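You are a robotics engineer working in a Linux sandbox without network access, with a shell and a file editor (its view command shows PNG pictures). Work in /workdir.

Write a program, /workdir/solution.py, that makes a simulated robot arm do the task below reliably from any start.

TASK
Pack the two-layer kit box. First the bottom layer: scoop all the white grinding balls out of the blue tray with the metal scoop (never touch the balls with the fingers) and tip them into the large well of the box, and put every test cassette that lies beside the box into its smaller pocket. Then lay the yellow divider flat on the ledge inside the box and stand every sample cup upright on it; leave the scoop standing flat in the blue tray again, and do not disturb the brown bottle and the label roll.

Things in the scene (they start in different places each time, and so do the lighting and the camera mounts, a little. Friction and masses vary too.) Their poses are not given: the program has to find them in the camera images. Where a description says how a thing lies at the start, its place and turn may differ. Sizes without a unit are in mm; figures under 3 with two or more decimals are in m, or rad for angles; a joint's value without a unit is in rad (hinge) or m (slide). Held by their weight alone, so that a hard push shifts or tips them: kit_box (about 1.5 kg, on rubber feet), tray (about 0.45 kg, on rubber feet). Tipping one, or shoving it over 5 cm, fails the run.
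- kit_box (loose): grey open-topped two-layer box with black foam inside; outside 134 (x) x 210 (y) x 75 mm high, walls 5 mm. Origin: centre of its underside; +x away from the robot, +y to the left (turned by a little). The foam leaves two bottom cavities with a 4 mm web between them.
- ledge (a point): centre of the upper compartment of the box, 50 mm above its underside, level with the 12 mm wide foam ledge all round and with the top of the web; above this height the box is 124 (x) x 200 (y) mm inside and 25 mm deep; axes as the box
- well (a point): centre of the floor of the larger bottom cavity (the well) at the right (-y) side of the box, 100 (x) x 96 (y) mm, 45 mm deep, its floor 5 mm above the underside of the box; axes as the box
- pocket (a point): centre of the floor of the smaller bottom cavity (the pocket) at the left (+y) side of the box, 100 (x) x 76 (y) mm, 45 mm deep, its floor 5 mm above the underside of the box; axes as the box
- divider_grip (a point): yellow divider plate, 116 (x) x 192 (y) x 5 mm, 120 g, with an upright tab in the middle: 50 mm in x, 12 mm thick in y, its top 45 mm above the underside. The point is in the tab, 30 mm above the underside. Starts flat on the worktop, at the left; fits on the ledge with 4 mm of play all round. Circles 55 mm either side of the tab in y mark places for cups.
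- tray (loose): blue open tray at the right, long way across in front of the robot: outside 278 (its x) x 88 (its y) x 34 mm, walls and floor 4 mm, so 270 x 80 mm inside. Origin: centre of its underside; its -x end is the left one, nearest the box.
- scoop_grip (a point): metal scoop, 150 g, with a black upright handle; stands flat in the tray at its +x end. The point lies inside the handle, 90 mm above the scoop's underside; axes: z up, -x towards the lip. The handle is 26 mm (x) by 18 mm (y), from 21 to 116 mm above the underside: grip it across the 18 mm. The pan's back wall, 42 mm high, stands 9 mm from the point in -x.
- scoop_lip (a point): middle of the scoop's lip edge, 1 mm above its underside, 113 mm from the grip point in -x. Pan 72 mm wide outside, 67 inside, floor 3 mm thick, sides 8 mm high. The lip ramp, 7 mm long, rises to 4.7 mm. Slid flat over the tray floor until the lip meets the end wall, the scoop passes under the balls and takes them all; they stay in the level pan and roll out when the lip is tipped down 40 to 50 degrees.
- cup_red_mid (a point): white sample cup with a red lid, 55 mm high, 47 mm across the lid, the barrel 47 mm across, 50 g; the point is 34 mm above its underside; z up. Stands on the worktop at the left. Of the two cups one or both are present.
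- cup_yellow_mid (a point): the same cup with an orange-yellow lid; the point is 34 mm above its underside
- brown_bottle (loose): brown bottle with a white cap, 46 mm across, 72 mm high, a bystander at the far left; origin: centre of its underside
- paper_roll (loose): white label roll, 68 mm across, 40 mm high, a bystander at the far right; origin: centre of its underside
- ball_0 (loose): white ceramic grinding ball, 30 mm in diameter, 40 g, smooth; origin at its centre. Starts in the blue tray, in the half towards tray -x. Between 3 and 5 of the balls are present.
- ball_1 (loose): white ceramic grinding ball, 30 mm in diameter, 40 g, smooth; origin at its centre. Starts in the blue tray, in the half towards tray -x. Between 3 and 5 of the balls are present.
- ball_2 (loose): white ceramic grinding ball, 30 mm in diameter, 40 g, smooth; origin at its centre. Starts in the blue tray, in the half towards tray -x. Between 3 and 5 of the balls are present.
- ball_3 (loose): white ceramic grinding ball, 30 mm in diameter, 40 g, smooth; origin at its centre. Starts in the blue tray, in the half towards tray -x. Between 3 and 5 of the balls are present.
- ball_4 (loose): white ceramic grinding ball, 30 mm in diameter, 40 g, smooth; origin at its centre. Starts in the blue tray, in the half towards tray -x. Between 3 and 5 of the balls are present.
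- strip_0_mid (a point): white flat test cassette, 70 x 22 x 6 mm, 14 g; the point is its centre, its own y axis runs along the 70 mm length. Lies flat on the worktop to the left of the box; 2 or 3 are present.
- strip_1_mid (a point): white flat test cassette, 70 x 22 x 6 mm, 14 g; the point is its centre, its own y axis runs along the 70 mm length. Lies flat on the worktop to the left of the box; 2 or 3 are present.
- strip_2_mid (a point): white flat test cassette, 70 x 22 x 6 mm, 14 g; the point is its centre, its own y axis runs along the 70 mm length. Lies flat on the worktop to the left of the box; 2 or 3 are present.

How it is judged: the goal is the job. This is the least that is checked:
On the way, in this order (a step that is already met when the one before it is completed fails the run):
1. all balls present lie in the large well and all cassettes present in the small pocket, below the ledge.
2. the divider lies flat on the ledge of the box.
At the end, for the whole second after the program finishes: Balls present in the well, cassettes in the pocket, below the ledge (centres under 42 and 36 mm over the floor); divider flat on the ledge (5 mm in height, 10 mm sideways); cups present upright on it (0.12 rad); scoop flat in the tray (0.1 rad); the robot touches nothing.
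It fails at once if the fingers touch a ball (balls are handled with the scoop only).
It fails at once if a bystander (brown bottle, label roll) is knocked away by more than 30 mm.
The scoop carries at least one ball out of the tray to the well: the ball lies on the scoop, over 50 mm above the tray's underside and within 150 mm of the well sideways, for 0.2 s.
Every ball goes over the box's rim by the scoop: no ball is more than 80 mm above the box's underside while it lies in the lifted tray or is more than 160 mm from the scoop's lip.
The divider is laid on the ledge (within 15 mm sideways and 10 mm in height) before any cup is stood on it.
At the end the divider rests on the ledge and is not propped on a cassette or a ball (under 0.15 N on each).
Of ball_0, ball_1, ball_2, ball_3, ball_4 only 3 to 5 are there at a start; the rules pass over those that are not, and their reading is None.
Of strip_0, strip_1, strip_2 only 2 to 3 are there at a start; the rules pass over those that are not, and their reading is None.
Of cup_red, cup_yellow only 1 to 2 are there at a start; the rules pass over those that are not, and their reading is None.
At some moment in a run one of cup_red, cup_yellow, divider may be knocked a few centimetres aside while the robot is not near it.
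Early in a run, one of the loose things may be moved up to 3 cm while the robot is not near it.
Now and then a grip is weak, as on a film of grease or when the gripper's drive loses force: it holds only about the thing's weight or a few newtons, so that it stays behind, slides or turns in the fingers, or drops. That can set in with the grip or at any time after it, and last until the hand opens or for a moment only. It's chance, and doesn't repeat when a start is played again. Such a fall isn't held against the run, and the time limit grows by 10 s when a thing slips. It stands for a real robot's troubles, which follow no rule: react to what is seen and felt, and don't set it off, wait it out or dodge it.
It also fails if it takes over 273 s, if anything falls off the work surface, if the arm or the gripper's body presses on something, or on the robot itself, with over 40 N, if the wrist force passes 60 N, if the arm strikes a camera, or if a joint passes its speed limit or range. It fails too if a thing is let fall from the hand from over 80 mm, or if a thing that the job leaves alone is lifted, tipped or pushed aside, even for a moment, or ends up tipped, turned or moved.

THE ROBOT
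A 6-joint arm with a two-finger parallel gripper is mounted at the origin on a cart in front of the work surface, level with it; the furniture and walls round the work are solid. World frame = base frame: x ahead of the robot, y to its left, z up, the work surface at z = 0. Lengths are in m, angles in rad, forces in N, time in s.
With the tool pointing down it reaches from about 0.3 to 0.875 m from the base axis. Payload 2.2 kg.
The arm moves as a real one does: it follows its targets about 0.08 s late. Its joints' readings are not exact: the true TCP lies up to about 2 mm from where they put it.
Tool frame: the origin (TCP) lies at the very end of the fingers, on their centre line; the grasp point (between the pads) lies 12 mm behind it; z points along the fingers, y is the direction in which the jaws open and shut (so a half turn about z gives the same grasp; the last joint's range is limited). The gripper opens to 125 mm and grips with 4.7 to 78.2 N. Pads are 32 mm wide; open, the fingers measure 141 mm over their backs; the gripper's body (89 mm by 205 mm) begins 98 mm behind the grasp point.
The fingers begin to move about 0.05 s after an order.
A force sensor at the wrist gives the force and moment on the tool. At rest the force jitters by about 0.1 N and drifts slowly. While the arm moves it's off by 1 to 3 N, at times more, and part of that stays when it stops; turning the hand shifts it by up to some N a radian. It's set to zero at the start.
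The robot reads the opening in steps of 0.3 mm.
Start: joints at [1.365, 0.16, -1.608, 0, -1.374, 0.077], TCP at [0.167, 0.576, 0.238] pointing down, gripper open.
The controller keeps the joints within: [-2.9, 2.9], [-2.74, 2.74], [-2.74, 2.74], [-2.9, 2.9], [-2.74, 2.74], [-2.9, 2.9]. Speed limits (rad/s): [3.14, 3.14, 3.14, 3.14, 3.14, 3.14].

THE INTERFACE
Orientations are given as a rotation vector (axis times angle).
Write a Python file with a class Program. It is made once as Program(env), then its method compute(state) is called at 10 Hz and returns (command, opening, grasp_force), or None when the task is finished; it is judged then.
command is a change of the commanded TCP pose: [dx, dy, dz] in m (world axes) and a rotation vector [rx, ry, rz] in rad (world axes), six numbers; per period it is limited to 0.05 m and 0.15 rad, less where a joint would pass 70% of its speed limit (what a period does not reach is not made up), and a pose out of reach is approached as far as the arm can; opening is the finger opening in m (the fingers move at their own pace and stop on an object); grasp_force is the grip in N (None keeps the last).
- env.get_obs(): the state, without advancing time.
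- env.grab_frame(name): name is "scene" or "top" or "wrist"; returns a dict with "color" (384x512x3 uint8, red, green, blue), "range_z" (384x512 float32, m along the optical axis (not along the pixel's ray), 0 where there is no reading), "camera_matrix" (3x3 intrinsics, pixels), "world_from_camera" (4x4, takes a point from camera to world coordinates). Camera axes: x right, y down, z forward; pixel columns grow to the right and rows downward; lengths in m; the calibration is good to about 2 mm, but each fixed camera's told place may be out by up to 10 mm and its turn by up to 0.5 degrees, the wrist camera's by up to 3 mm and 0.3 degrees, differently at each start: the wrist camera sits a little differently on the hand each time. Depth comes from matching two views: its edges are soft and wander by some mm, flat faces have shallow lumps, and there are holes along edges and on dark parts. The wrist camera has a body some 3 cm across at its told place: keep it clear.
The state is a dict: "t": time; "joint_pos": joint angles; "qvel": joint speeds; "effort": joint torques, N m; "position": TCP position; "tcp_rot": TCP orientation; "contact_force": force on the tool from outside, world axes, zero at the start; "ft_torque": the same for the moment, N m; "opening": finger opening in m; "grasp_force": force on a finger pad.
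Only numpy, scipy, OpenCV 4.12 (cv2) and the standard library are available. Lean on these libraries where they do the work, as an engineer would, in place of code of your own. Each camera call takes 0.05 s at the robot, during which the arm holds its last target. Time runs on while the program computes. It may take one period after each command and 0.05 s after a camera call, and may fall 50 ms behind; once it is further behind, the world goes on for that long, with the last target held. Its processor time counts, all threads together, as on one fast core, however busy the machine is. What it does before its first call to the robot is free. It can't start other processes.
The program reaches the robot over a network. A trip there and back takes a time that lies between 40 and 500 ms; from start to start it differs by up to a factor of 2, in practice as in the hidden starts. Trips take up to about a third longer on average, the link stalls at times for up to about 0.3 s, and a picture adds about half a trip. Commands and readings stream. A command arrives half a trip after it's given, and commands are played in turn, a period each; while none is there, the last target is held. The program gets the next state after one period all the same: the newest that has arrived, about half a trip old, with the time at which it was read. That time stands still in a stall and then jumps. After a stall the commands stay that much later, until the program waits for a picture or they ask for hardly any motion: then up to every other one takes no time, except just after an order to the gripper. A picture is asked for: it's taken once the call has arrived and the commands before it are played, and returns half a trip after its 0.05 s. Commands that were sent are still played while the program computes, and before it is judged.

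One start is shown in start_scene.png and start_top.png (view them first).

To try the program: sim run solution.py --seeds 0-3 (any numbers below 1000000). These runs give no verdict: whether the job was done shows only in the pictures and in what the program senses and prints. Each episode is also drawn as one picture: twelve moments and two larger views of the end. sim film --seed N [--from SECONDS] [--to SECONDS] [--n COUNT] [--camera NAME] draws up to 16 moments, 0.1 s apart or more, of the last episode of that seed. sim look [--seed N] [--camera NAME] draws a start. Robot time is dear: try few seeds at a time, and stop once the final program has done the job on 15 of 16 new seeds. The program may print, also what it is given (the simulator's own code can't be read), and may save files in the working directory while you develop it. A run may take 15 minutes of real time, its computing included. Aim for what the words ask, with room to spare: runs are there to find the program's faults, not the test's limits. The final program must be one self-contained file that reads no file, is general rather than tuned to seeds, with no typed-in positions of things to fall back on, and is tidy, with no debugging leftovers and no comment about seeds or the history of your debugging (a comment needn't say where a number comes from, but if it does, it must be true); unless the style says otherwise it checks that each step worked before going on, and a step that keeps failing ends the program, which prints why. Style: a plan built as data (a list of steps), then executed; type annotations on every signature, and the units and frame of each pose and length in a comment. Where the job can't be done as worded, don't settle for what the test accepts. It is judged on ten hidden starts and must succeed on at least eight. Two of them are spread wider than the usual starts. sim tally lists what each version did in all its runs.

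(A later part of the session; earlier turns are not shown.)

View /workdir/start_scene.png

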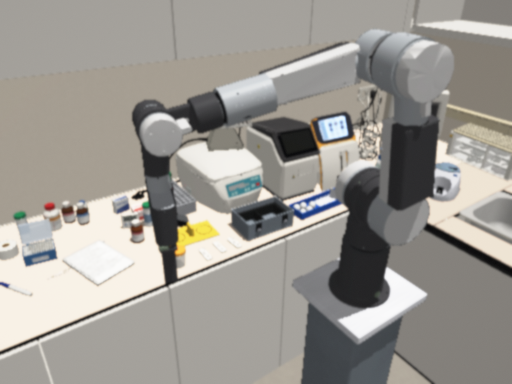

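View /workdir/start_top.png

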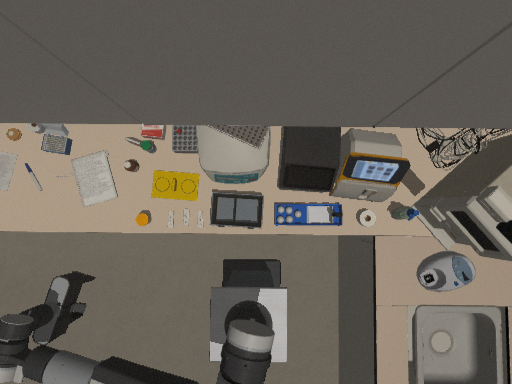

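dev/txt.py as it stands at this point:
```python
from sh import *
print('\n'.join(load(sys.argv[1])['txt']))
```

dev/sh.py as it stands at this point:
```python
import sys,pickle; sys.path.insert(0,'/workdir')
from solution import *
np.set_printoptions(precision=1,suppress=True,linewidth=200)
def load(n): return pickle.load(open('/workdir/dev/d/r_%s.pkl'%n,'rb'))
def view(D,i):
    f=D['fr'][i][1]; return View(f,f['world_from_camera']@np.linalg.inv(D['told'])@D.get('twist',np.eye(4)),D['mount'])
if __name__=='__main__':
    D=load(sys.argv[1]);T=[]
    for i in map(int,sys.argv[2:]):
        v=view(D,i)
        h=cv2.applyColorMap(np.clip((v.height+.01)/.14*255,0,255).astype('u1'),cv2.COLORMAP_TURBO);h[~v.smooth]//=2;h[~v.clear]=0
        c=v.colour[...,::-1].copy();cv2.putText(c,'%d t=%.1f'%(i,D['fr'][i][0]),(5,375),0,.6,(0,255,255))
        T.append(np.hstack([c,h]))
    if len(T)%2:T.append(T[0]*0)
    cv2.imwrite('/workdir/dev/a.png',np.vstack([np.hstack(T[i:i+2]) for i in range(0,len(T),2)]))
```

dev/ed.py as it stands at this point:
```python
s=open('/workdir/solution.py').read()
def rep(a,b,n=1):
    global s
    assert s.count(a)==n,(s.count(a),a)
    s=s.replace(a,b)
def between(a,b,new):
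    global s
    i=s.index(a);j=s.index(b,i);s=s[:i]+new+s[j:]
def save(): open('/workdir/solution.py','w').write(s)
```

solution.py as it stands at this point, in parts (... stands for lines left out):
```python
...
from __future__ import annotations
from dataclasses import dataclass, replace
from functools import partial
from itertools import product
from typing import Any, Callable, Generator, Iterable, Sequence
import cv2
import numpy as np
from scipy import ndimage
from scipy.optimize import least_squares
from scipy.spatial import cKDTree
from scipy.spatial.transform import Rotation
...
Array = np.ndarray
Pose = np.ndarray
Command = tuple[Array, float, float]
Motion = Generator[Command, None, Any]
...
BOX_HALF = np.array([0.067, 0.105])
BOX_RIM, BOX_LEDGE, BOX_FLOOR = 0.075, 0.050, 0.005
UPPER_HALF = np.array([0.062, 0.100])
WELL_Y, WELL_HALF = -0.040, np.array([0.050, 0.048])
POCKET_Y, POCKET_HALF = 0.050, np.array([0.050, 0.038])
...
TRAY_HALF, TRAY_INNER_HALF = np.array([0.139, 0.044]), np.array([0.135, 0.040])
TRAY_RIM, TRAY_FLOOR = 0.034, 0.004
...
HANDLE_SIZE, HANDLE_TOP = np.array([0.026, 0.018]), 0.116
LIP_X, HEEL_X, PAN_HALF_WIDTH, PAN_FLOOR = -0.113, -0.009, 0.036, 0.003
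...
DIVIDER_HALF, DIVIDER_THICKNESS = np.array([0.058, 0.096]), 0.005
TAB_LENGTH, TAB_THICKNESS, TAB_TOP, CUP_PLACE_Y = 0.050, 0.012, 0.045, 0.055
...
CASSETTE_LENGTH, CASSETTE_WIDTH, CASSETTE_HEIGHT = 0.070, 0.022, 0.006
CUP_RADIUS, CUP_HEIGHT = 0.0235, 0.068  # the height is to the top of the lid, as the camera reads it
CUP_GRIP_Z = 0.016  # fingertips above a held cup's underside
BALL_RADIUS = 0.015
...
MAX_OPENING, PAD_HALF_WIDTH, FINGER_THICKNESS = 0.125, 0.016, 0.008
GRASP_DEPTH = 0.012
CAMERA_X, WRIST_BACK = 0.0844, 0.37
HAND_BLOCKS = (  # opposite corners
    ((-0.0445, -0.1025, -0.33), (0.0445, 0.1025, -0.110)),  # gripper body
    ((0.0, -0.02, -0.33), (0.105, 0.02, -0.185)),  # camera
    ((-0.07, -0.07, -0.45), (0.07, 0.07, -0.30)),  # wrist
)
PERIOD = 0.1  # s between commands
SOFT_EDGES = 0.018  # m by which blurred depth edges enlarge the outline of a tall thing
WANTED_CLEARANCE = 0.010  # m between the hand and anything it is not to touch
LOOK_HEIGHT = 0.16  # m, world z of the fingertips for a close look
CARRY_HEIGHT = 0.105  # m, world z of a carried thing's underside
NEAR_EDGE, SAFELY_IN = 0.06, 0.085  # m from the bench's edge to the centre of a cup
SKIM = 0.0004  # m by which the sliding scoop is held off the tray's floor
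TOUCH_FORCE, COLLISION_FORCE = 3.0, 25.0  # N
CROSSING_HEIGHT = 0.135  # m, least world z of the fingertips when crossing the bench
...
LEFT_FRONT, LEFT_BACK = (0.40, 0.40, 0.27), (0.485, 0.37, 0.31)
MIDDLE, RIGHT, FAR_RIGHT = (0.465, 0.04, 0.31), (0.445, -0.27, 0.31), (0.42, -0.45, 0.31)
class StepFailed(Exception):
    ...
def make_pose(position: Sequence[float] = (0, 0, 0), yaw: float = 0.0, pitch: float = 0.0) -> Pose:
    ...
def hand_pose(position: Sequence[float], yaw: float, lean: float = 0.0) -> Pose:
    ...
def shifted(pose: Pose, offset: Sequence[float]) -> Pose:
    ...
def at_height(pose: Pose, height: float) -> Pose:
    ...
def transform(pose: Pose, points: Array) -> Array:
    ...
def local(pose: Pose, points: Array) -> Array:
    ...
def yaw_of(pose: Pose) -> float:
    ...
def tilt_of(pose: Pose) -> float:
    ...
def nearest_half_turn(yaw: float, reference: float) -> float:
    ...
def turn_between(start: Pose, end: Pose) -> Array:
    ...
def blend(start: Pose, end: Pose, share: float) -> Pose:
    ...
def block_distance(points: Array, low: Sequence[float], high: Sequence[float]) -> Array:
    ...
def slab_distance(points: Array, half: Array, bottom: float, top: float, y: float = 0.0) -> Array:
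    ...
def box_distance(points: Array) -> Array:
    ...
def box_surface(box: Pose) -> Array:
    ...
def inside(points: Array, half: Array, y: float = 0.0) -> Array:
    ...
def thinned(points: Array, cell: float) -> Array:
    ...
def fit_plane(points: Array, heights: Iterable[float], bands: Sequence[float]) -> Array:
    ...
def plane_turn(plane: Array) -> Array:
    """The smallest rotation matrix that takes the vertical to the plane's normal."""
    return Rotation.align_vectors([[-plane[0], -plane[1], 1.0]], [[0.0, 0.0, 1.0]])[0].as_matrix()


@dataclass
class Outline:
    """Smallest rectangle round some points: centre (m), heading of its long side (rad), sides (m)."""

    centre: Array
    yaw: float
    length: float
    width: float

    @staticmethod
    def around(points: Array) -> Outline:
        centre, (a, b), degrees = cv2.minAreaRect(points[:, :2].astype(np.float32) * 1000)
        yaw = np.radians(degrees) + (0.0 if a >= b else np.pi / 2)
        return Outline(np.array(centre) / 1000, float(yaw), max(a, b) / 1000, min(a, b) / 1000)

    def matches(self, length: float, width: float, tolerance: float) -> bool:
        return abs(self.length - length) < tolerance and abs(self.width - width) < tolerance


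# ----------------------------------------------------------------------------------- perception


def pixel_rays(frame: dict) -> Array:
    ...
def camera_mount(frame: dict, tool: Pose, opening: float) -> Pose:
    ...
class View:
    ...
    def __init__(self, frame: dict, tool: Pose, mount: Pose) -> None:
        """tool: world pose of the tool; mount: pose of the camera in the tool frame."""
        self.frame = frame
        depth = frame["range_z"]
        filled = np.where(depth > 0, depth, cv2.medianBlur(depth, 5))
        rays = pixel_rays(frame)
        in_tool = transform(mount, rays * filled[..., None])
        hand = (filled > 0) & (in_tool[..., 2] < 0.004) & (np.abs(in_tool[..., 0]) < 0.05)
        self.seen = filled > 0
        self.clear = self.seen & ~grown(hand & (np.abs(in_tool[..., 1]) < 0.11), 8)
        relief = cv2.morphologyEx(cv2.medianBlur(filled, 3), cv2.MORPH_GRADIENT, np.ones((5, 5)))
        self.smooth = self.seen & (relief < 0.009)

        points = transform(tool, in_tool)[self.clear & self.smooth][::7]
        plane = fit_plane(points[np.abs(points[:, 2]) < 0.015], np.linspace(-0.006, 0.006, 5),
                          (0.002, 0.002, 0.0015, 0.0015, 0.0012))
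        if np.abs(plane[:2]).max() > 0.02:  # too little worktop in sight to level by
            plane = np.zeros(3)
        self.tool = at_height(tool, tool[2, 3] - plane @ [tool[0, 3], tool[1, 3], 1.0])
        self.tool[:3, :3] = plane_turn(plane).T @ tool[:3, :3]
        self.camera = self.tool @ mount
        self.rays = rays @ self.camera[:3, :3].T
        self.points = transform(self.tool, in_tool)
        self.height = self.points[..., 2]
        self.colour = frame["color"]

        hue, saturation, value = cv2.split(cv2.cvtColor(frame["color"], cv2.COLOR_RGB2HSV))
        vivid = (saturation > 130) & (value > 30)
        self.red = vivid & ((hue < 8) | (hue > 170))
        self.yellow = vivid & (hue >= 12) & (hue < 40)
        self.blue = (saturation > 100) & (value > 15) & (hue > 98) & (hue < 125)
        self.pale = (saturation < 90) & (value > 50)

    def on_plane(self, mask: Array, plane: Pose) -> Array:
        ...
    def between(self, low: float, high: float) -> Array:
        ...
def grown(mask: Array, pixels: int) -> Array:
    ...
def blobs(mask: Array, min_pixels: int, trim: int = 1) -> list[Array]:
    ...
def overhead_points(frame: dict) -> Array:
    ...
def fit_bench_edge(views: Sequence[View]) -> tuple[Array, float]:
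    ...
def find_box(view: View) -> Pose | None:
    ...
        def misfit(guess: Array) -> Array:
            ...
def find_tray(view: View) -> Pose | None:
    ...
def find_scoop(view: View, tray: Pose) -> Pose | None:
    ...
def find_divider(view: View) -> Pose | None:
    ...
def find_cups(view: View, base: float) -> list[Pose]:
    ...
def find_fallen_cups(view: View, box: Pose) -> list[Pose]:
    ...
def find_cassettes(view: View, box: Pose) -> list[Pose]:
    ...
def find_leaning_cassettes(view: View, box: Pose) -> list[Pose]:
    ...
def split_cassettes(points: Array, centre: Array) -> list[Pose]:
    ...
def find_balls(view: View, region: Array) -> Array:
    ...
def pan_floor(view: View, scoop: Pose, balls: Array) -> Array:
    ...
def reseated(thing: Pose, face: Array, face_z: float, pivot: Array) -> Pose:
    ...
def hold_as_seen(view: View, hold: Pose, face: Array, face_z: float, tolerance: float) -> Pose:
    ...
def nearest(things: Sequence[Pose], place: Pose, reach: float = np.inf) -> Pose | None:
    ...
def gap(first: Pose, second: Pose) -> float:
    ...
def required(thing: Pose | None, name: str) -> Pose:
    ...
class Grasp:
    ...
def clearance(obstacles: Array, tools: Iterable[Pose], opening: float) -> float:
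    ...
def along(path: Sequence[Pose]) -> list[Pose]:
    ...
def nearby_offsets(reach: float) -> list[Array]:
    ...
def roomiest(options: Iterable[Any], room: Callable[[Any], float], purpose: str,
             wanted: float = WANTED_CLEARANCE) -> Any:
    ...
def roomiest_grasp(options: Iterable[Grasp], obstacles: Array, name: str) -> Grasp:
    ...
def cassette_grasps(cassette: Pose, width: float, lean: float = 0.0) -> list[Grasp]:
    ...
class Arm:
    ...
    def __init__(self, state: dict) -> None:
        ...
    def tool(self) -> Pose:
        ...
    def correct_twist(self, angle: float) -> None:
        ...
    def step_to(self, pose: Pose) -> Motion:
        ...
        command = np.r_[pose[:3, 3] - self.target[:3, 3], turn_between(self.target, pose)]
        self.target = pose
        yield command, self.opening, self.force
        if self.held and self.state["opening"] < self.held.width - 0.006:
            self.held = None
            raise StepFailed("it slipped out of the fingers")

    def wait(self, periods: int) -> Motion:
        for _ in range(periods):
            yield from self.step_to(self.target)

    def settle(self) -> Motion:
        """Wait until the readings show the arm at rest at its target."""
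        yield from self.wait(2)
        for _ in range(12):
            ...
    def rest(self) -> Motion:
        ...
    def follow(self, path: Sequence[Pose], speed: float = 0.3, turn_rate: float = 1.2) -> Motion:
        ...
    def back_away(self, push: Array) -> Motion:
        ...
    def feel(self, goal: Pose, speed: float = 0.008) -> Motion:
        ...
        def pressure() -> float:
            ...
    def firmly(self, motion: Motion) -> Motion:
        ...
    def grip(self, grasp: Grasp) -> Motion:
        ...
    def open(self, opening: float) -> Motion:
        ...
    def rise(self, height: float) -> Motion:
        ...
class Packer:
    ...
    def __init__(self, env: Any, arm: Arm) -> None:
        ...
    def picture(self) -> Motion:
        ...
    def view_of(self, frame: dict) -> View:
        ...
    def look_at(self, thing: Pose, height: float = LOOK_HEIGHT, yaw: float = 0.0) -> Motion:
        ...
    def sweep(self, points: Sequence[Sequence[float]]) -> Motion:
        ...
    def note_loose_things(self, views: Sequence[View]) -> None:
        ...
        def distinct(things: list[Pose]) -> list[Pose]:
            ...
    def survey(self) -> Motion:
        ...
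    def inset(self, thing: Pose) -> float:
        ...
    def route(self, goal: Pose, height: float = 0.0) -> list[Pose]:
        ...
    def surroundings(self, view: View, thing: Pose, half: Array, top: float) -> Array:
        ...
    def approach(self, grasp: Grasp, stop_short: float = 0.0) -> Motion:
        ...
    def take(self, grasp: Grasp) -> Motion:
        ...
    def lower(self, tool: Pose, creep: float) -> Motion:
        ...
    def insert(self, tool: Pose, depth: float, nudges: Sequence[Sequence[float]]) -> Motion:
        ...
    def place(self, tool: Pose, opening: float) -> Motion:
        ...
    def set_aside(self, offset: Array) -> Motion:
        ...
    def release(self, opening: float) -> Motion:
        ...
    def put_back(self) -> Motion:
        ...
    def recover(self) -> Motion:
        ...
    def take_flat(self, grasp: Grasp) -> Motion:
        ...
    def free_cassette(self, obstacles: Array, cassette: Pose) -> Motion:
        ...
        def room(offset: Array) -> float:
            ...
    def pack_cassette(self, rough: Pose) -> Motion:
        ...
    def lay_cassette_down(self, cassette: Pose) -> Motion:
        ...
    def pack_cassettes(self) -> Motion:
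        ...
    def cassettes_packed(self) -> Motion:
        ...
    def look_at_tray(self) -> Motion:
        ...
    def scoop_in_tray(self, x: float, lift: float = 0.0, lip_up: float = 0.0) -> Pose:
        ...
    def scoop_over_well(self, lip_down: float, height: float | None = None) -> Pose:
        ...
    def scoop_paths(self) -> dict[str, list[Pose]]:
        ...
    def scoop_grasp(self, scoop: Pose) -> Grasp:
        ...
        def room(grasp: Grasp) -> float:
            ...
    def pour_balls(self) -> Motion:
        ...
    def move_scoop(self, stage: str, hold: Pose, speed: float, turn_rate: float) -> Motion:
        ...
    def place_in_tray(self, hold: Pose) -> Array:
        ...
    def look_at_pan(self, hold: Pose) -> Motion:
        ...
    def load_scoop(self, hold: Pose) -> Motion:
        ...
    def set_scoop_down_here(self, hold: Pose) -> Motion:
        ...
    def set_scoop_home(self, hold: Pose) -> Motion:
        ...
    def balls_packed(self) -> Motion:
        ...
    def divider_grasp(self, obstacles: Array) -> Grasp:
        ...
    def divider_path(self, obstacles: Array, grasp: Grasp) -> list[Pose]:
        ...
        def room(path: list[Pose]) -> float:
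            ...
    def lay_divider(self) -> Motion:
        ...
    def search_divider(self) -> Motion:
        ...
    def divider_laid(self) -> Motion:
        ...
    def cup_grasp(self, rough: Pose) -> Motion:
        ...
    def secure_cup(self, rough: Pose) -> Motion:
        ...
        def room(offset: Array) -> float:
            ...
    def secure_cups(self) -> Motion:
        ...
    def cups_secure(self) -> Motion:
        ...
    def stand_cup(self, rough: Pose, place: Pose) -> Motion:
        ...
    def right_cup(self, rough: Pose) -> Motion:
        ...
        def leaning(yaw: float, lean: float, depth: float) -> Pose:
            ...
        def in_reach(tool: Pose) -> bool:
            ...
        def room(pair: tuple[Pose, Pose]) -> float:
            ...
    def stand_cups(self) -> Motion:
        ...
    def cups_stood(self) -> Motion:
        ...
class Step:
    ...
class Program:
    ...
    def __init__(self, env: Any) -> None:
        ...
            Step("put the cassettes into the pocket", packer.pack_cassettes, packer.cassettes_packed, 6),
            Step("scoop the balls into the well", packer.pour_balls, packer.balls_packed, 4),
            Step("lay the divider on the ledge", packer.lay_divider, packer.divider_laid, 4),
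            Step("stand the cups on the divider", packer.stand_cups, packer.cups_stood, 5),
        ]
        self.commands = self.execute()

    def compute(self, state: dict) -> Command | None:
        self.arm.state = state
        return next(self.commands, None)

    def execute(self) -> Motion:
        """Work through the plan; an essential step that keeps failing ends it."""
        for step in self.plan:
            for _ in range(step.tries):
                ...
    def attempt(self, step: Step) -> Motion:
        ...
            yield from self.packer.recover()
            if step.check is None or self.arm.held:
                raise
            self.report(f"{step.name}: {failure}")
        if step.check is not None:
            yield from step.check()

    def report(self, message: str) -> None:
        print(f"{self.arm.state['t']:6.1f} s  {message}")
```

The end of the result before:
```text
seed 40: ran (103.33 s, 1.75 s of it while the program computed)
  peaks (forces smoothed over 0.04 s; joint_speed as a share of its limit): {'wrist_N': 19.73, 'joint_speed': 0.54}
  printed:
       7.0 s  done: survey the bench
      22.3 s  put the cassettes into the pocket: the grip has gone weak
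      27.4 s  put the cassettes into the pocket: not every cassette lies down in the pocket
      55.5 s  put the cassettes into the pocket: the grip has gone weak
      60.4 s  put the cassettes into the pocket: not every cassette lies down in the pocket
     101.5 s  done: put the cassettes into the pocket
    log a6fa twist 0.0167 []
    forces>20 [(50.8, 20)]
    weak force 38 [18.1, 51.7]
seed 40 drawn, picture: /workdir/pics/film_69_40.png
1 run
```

```bash
cd /workdir; python3 dev/txt.py a6fa | cut -c1-200 | grep -v "cups" | tail -48
```

```text
25.1 pic 7
27.4 pic 8
27.4 find_box (465.6 11.5 0.0 y-4.7 t0.0) 
27.4 find_cassettes ['(441.5 223.7 0.0 y51.9 t0.0)'] 
27.4 find_cassettes ['(441.5 222.6 0.0 y53.4 t0.0)', '(409.3 322.2 0.0 y99.8 t0.0)'] 
27.4 find_cassettes ['(409.0 321.7 0.0 y100.9 t0.0)', '(441.7 223.1 0.0 y51.7 t0.0)'] 
27.4 find_leaning_cassettes [] 
put the cassettes into the pocket: not every cassette lies down in the pocket
29.4 pic 9
29.4 find_cassettes ['(441.7 223.8 0.0 y52.2 t0.0)', '(409.5 323.7 0.0 y102.9 t0.0)'] 
29.4 grip a cassette [30]
35.0 feel True left [ 0.   0.  -6.2]
38.5 pic 10
38.5 find_box (465.2 11.2 0.0 y-4.9 t0.0) 
45.8 pic 11
45.8 find_cassettes ['(441.2 222.6 0.0 y50.8 t0.0)'] 
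45.8 grip a cassette [37]
51.2 feel True left [-0.   0.  -6.3]
53.4 feel True left [-0.   0.  -2.2]
put the cassettes into the pocket: the grip has gone weak
56.8 pic 12
57.9 pic 13
60.4 pic 14
60.4 find_box (465.5 11.3 0.0 y-4.8 t0.0) 
60.4 find_cassettes ['(441.1 221.4 0.0 y50.8 t0.0)'] 
60.4 find_cassettes ['(441.2 220.9 0.0 y50.1 t0.0)'] 
60.4 find_cassettes ['(443.0 223.5 0.0 y51.5 t0.0)'] 
60.4 find_leaning_cassettes ['(487.7 20.2 66.1 y81.0 t65.1)'] 
put the cassettes into the pocket: not every cassette lies down in the pocket
60.4 grip a leaning cassette [8, 8, 8, 15]
67.8 feel False left [0. 0. 0.]
78.8 feel True left [ 0.  0. -5.]
81.8 pic 15
81.8 find_cassettes ['(441.9 222.6 0.0 y50.0 t0.0)'] 
81.8 grip a cassette [36]
86.7 feel True left [ 0.  -0.  -6.2]
89.6 pic 16
89.6 find_box (465.3 11.0 0.0 y-4.8 t0.0) 
94.6 feel True left [ 0.   0.  -6.9]
98.2 pic 17
99.2 pic 18
101.5 pic 19
101.5 find_box (465.6 11.2 0.0 y-4.7 t0.0) 
101.5 find_cassettes [] 
101.5 find_cassettes [] 
101.5 find_cassettes [] 
101.5 find_leaning_cassettes [] 
done: put the cassettes into the pocket
```

```bash
cd /workdir; python3 dev/sh.py a6fa 14 19
```

View /workdir/dev/a.png

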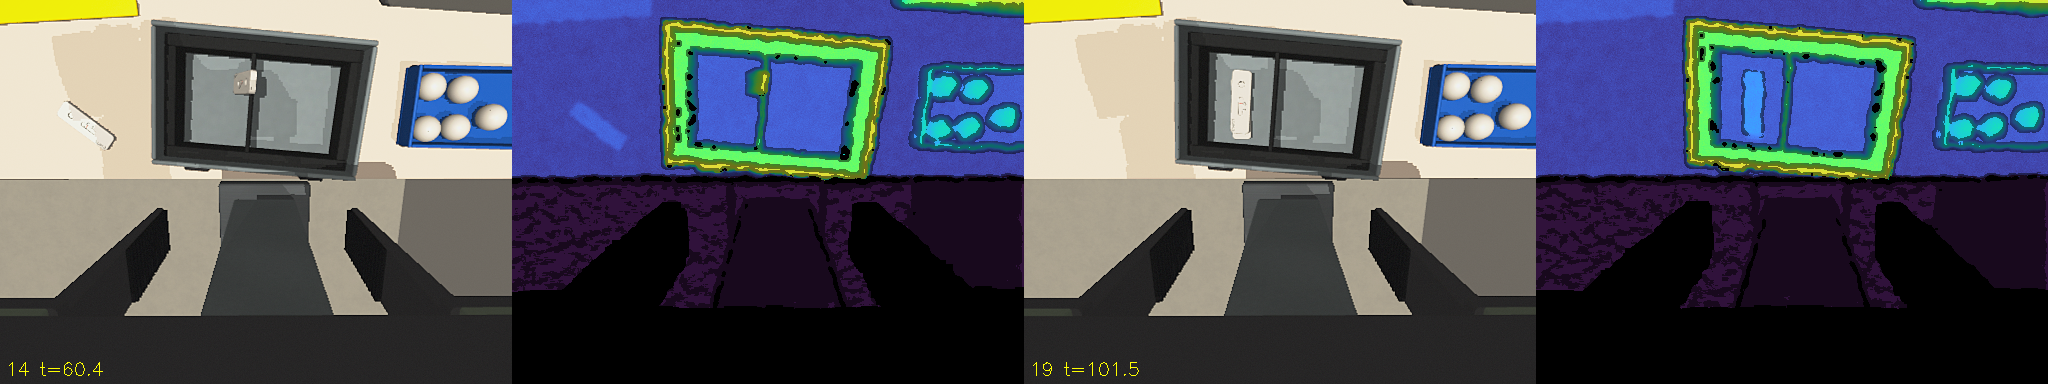

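```bash
cd /workdir; python3 - <<'E'
import ast,re
s=open('solution.py').read(); t=ast.parse(s)
for n in ast.walk(t):
    if isinstance(n,ast.FunctionDef):
        if n.returns is None or any(a.annotation is None and a.arg!='self' for a in n.args.args+n.args.kwonlyargs): print('annot',n.name)
        if not ast.get_docstring(n): print('nodoc',n.name,n.lineno)
names=set()
for n in ast.walk(t):
    if isinstance(n,(ast.FunctionDef,ast.ClassDef)): names.add(n.name)
    if isinstance(n,ast.Name) and isinstance(n.ctx,ast.Store): names.add(n.id)
    if isinstance(n,ast.Attribute) and isinstance(n.ctx,ast.Store): names.add(n.attr)
    if isinstance(n,ast.alias): names.add(n.asname or n.name)
for n in names:
    if len(re.findall(r'\b'+n+r'\b',s))<2: print('unused',n)
L=s.split('\n');print(len(L),max(map(len,L)),sum(len(l)>110 for l in L))
print(re.findall(r'(?i).*(?:seed|debug|todo|open\().*',s))
E
sed -n 316,334p solution.py
```

```text
nodoc around 209
nodoc matches 214
nodoc __init__ 669
nodoc wait 697
nodoc __init__ 812
nodoc __init__ 1475
nodoc compute 1488
nodoc report 1520
nodoc misfit 344
nodoc pressure 752
nodoc distinct 863
nodoc room 1022
nodoc room 1156
nodoc room 1277
nodoc room 1346
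nodoc in_reach 1411
nodoc room 1424
unused colour
unused compute
unused annotations
unused Program
1522 117 12
['            yield from self.open(grasp.opening)', '    def open(self, opening: float) -> Motion:', '        yield from self.arm.open(opening)', '        yield from self.arm.open(grasp.opening)', '            yield from self.arm.open(opening)']

    The straight edge is fitted across views taken along it. What slant is left within each view
    is the angle (rad, about tool z) by which the hand is turned from where the joints put it.
    """
    rows = []
    for view in views:
        top = view.between(-0.004, 0.004)
        border = top & ~ndimage.binary_erosion(ndimage.binary_closing(top, iterations=2), border_value=1)
        edge = border & grown(view.between(-2.0, -0.1), 7) & ~grown(view.between(0.01, 1.0), 10)
        x, y = view.points[edge][:, :2].T
        rows.append(np.c_[x, np.ones_like(y), y, y - view.camera[1, 3]])
    if sum(len(row) > 50 for row in rows) < 2:
        raise StepFailed("the edge of the bench is not in sight")
    x, design = np.hsplit(np.vstack(rows), [1])
    fit = least_squares(lambda line: design @ line - x[:, 0], [np.median(x), 0, 0],
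                        loss="cauchy", f_scale=0.0015)
    return fit.x[:2], float(-fit.x[2])
```

```bash
cd /workdir/dev; python3 - <<'E'
from ed import *
rep('''        self.colour = frame["color"]
''','')
rep('''    def around(points: Array) -> Outline:
''','''    def around(points: Array) -> Outline:
        """The outline of the points' x and y (m), in the frame they are given in."""
''')
rep('''    def matches(self, length: float, width: float, tolerance: float) -> bool:
''','''    def matches(self, length: float, width: float, tolerance: float) -> bool:
        """Whether both sides are within a tolerance of these (all in m)."""
''')
rep('''    def wait(self, periods: int) -> Motion:
''','''    def wait(self, periods: int) -> Motion:
        """Hold the target for some periods."""
''')
rep('''    def compute(self, state: dict) -> Command | None:
''','''    def compute(self, state: dict) -> Command | None:
        """The next command, or None once the plan has ended."""
''')
rep('''    def report(self, message: str) -> None:
''','''    def report(self, message: str) -> None:
        """Print a message with the time."""
''')
save()
E
sed -i 's/v.colour/v.frame["color"]/' sh.py; cd ..; python3 -c "
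import solution as S, numpy as np
print(S.thinned(np.zeros((0,3)),0.003).shape)"; sim run solution.py --seeds 100-103
```

```text
(0, 3)
seed 100: ran (129.8 s, 1.69 s of it while the program computed)
  peaks (forces smoothed over 0.04 s; joint_speed as a share of its limit): {'wrist_N': 19.06, 'joint_speed': 0.41}
  printed:
       7.4 s  done: survey the bench
      12.0 s  done: move cups in from the edge
      51.1 s  done: put the cassettes into the pocket
      84.8 s  done: scoop the balls into the well
     107.8 s  done: lay the divider on the ledge
     128.1 s  done: stand the cups on the divider
seed 101: ran (142.35 s, 1.47 s of it while the program computed)
  peaks (forces smoothed over 0.04 s; joint_speed as a share of its limit): {'wrist_N': 17.75, 'joint_speed': 0.47}
  printed:
       7.1 s  done: survey the bench
      24.1 s  done: move cups in from the edge
      64.8 s  done: put the cassettes into the pocket
     101.0 s  done: scoop the balls into the well
     121.3 s  done: lay the divider on the ledge
     140.7 s  done: stand the cups on the divider
seed 102: ran (126.98 s, 1.46 s of it while the program computed)
  peaks (forces smoothed over 0.04 s; joint_speed as a share of its limit): {'wrist_N': 15.13, 'joint_speed': 0.45}
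  printed:
       7.2 s  done: survey the bench
      12.0 s  done: move cups in from the edge
      49.7 s  done: put the cassettes into the pocket
      84.1 s  done: scoop the balls into the well
     104.6 s  done: lay the divider on the ledge
     125.3 s  done: stand the cups on the divider
seed 103: ran (171.87 s, 1.78 s of it while the program computed)
  peaks (forces smoothed over 0.04 s; joint_speed as a share of its limit): {'wrist_N': 14.95, 'joint_speed': 0.42}
  printed:
       7.4 s  done: survey the bench
      11.9 s  move cups in from the edge: a cup still stands near the edge
      25.2 s  done: move cups in from the edge
      80.9 s  done: put the cassettes into the pocket
     115.5 s  done: scoop the balls into the well
     134.0 s  done: lay the divider on the ledge
     170.2 s  done: stand the cups on the divider
seed 100 drawn, picture: /workdir/pics/film_73_100.png
seed 101 drawn, picture: /workdir/pics/film_73_101.png
seed 102 drawn, picture: /workdir/pics/film_73_102.png
seed 103 drawn, picture: /workdir/pics/film_73_103.png
4 run
```

```bash
cd /workdir; sim run solution.py --seeds 104-107
```

```bash
cd /workdir; cat > dev/ends.py <<'E'
import sys,glob,cv2,numpy as np,os
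T=[]
for s in sys.argv[1:]:
    f=max(glob.glob(f'/workdir/pics/film_*_{s}.png'),key=os.path.getmtime); im=cv2.imread(f)[675:].copy()
    im=np.hstack([im[:260,100:600],im[110:370,600:]]); cv2.putText(im,s,(5,250),0,.9,(0,0,255),2); T.append(im)
cv2.imwrite('/workdir/dev/a.png',np.vstack(T))
E
python3 dev/ends.py 100 101 102 103
```

View /workdir/dev/a.png

```text
seed 104: ran (159.48 s, 4.62 s of it while the program computed)
  peaks (forces smoothed over 0.04 s; joint_speed as a share of its limit): {'wrist_N': 24.42, 'joint_speed': 0.46}
  printed:
       7.3 s  done: survey the bench
      12.2 s  done: move cups in from the edge
      40.5 s  put the cassettes into the pocket: the grip has gone weak
      45.6 s  put the cassettes into the pocket: not every cassette lies down in the pocket
      67.3 s  done: put the cassettes into the pocket
     101.8 s  done: scoop the balls into the well
     113.6 s  lay the divider on the ledge: the grip has gone weak
     115.3 s  lay the divider on the ledge: the divider in the box is not in sight
     137.2 s  done: lay the divider on the ledge
     157.7 s  done: stand the cups on the divider
seed 105: ran (141.2 s, 1.56 s of it while the program computed)
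  peaks (forces smoothed over 0.04 s; joint_speed as a share of its limit): {'wrist_N': 21.73, 'joint_speed': 0.42}
  printed:
       7.2 s  done: survey the bench
      12.1 s  done: move cups in from the edge
      66.6 s  done: put the cassettes into the pocket
     101.0 s  done: scoop the balls into the well
     120.0 s  done: lay the divider on the ledge
     139.5 s  done: stand the cups on the divider
seed 106: ran (155.6 s, 1.43 s of it while the program computed)
  peaks (forces smoothed over 0.04 s; joint_speed as a share of its limit): {'wrist_N': 20.49, 'joint_speed': 0.42}
  printed:
       7.3 s  done: survey the bench
      25.0 s  done: move cups in from the edge
      66.0 s  done: put the cassettes into the pocket
     100.2 s  done: scoop the balls into the well
     119.0 s  done: lay the divider on the ledge
     153.9 s  done: stand the cups on the divider
seed 107: ran (169.22 s, 2.4 s of it while the program computed)
  peaks (forces smoothed over 0.04 s; joint_speed as a share of its limit): {'wrist_N': 16.16, 'joint_speed': 0.46}
  printed:
       7.1 s  done: survey the bench
      11.7 s  done: move cups in from the edge
    while putting it back: it slipped out of the fingers
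      21.9 s  put the cassettes into the pocket: the grip has gone weak
      26.3 s  put the cassettes into the pocket: not every cassette lies down in the pocket
      36.8 s  put the cassettes into the pocket: the grip has gone weak
      41.4 s  put the cassettes into the pocket: not every cassette lies down in the pocket
      94.6 s  done: put the cassettes into the pocket
     128.5 s  done: scoop the balls into the well
     148.2 s  done: lay the divider on the ledge
     167.6 s  done: stand the cups on the divider
seed 104 drawn, picture: /workdir/pics/film_77_104.png
seed 105 drawn, picture: /workdir/pics/film_77_105.png
seed 106 drawn, picture: /workdir/pics/film_77_106.png
seed 107 drawn, picture: /workdir/pics/film_77_107.png
4 run
```

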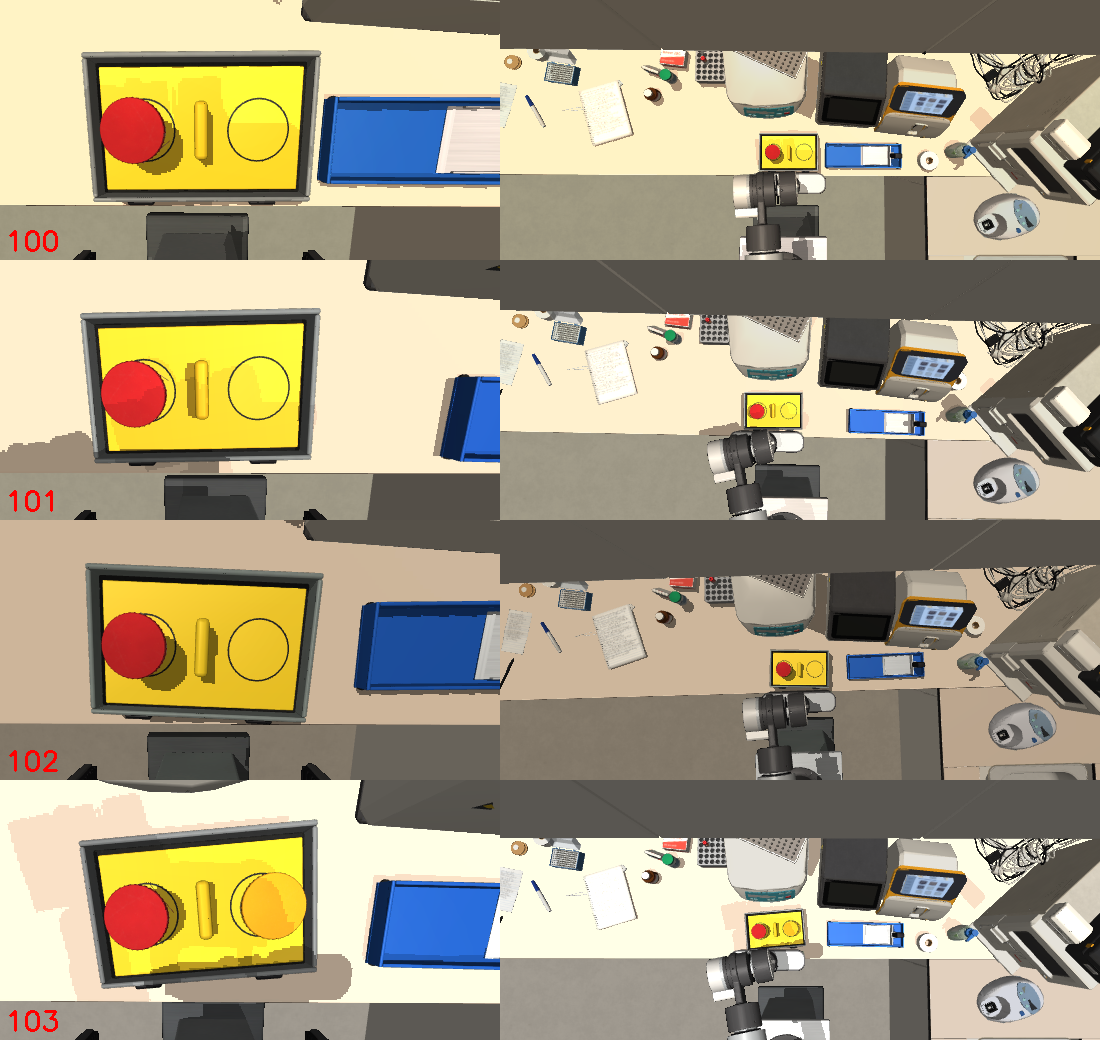

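```bash
cd /workdir; sim run solution.py --seeds 108-111; python3 dev/ends.py 104 105 106 107 108 109 110 111
```

View /workdir/dev/a.png

```text
seed 108: ran (149.49 s, 2.32 s of it while the program computed)
  peaks (forces smoothed over 0.04 s; joint_speed as a share of its limit): {'wrist_N': 17.22, 'joint_speed': 0.46}
  printed:
       7.0 s  done: survey the bench
      11.8 s  done: move cups in from the edge
      49.7 s  done: put the cassettes into the pocket
      83.4 s  done: scoop the balls into the well
     103.6 s  done: lay the divider on the ledge
     122.7 s  stand the cups on the divider: the cup is not in sight
     127.0 s  stand the cups on the divider: 1 of 2 cups stand on the divider
     132.4 s  stand the cups on the divider: 1 of 2 cups stand on the divider
     137.6 s  stand the cups on the divider: 1 of 2 cups stand on the divider
     142.8 s  stand the cups on the divider: 1 of 2 cups stand on the divider
     147.8 s  stand the cups on the divider: 1 of 2 cups stand on the divider
     147.8 s  could not stand the cups on the divider in 5 tries
seed 109: ran (172.93 s, 1.62 s of it while the program computed)
  peaks (forces smoothed over 0.04 s; joint_speed as a share of its limit): {'wrist_N': 18.77, 'joint_speed': 0.45}
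  printed:
       7.1 s  done: survey the bench
      24.5 s  done: move cups in from the edge
      79.7 s  done: put the cassettes into the pocket
     113.2 s  done: scoop the balls into the well
     135.2 s  done: lay the divider on the ledge
     171.3 s  done: stand the cups on the divider
seed 110: ran (172.75 s, 1.67 s of it while the program computed)
  peaks (forces smoothed over 0.04 s; joint_speed as a share of its limit): {'wrist_N': 18.4, 'joint_speed': 0.46}
  printed:
       7.1 s  done: survey the bench
      11.7 s  done: move cups in from the edge
      23.3 s  put the cassettes into the pocket: the grip has gone weak
      27.9 s  put the cassettes into the pocket: not every cassette lies down in the pocket
      83.1 s  done: put the cassettes into the pocket
     117.0 s  done: scoop the balls into the well
     135.4 s  done: lay the divider on the ledge
     171.1 s  done: stand the cups on the divider
seed 111: ran (156.62 s, 2.58 s of it while the program computed)
  peaks (forces smoothed over 0.04 s; joint_speed as a share of its limit): {'wrist_N': 19.59, 'joint_speed': 0.44}
  printed:
       7.1 s  done: survey the bench
      12.0 s  done: move cups in from the edge
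      62.1 s  done: put the cassettes into the pocket
      95.9 s  done: scoop the balls into the well
     114.7 s  done: lay the divider on the ledge
     133.9 s  stand the cups on the divider: 1 of 2 cups stand on the divider
     139.2 s  stand the cups on the divider: 1 of 2 cups stand on the divider
     144.5 s  stand the cups on the divider: 1 of 2 cups stand on the divider
     149.8 s  stand the cups on the divider: 1 of 2 cups stand on the divider
     155.0 s  stand the cups on the divider: 1 of 2 cups stand on the divider
     155.0 s  could not stand the cups on the divider in 5 tries
seed 108 drawn, picture: /workdir/pics/film_81_108.png
seed 109 drawn, picture: /workdir/pics/film_81_109.png
seed 110 drawn, picture: /workdir/pics/film_81_110.png
seed 111 drawn, picture: /workdir/pics/film_81_111.png
4 run
```

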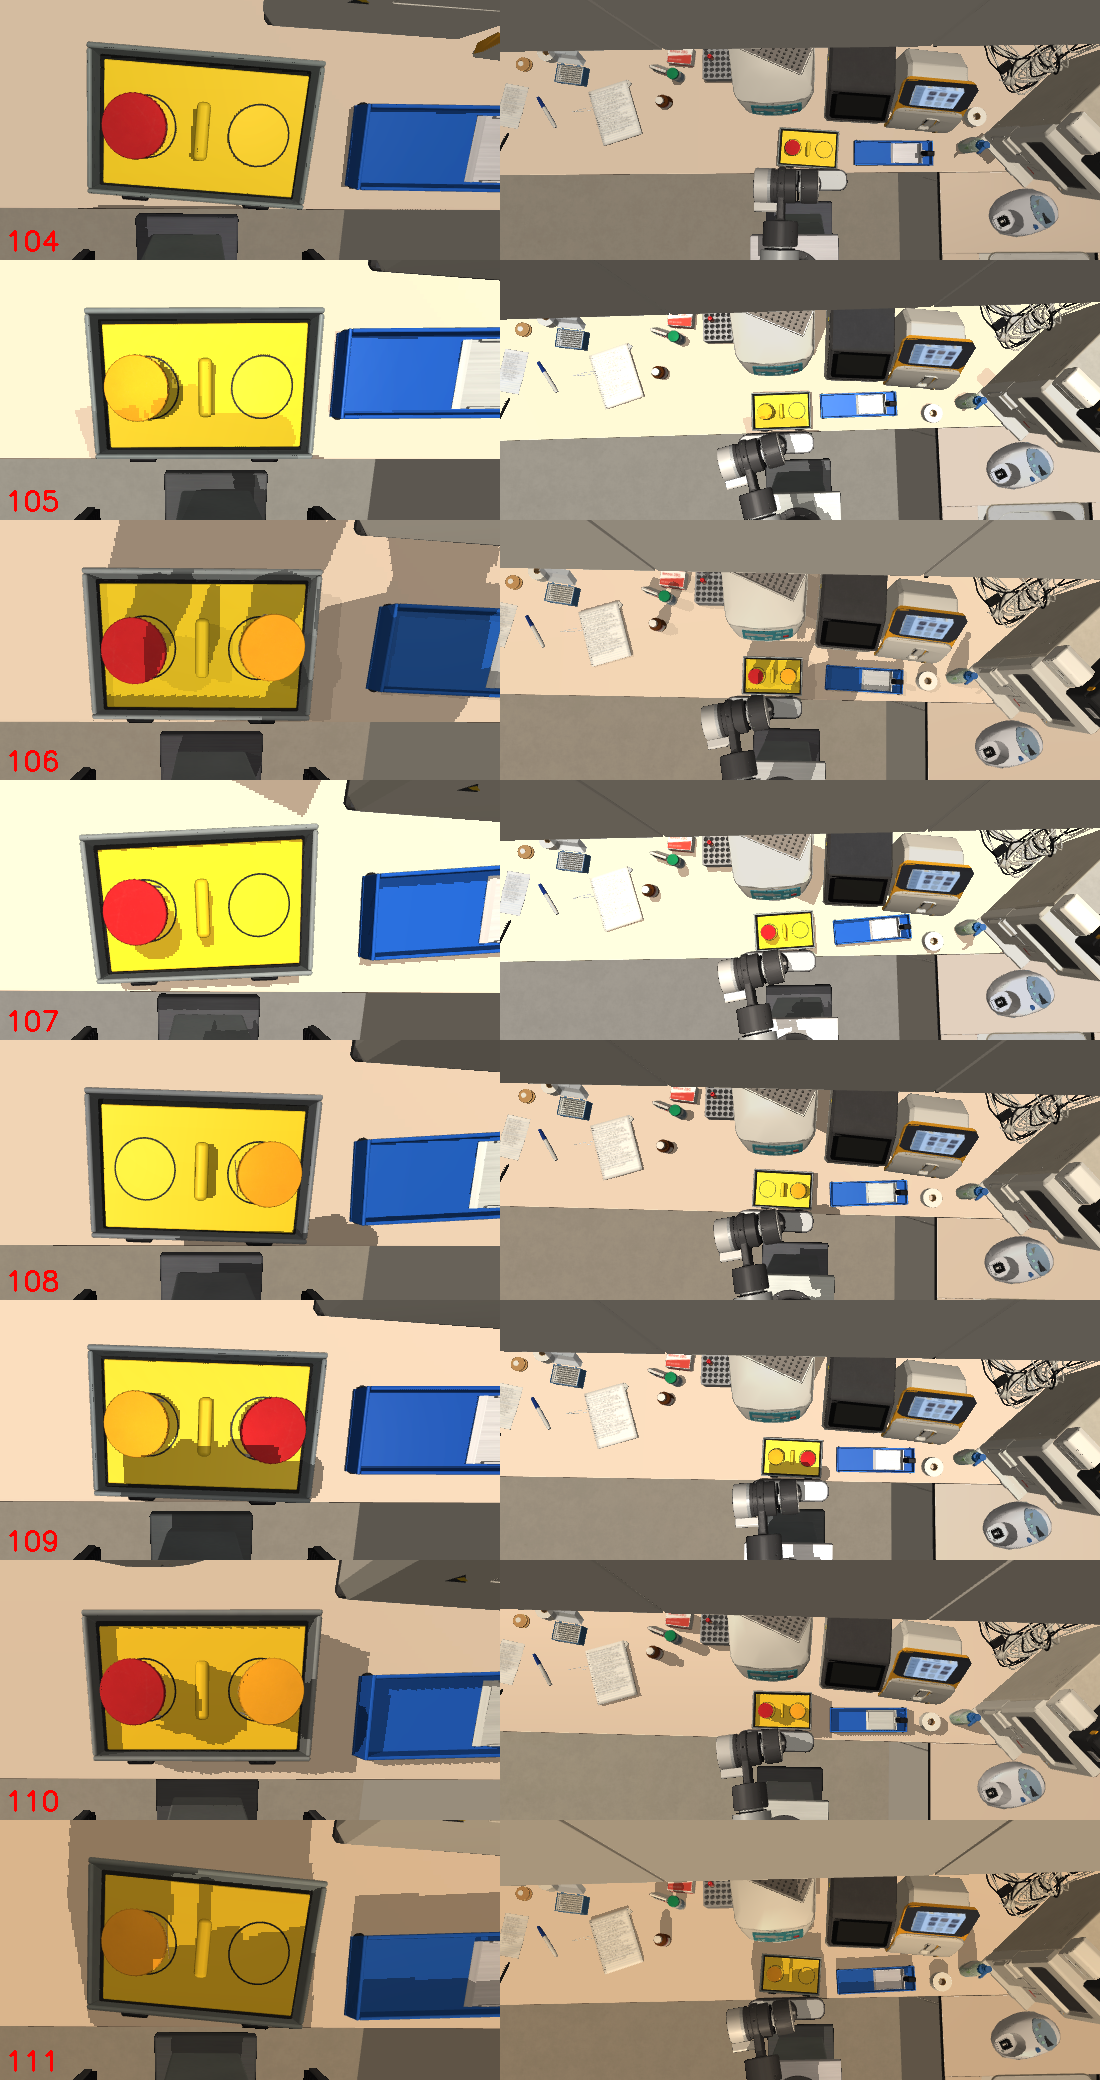

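View /workdir/pics/film_81_108.png

View /workdir/pics/film_81_111.png

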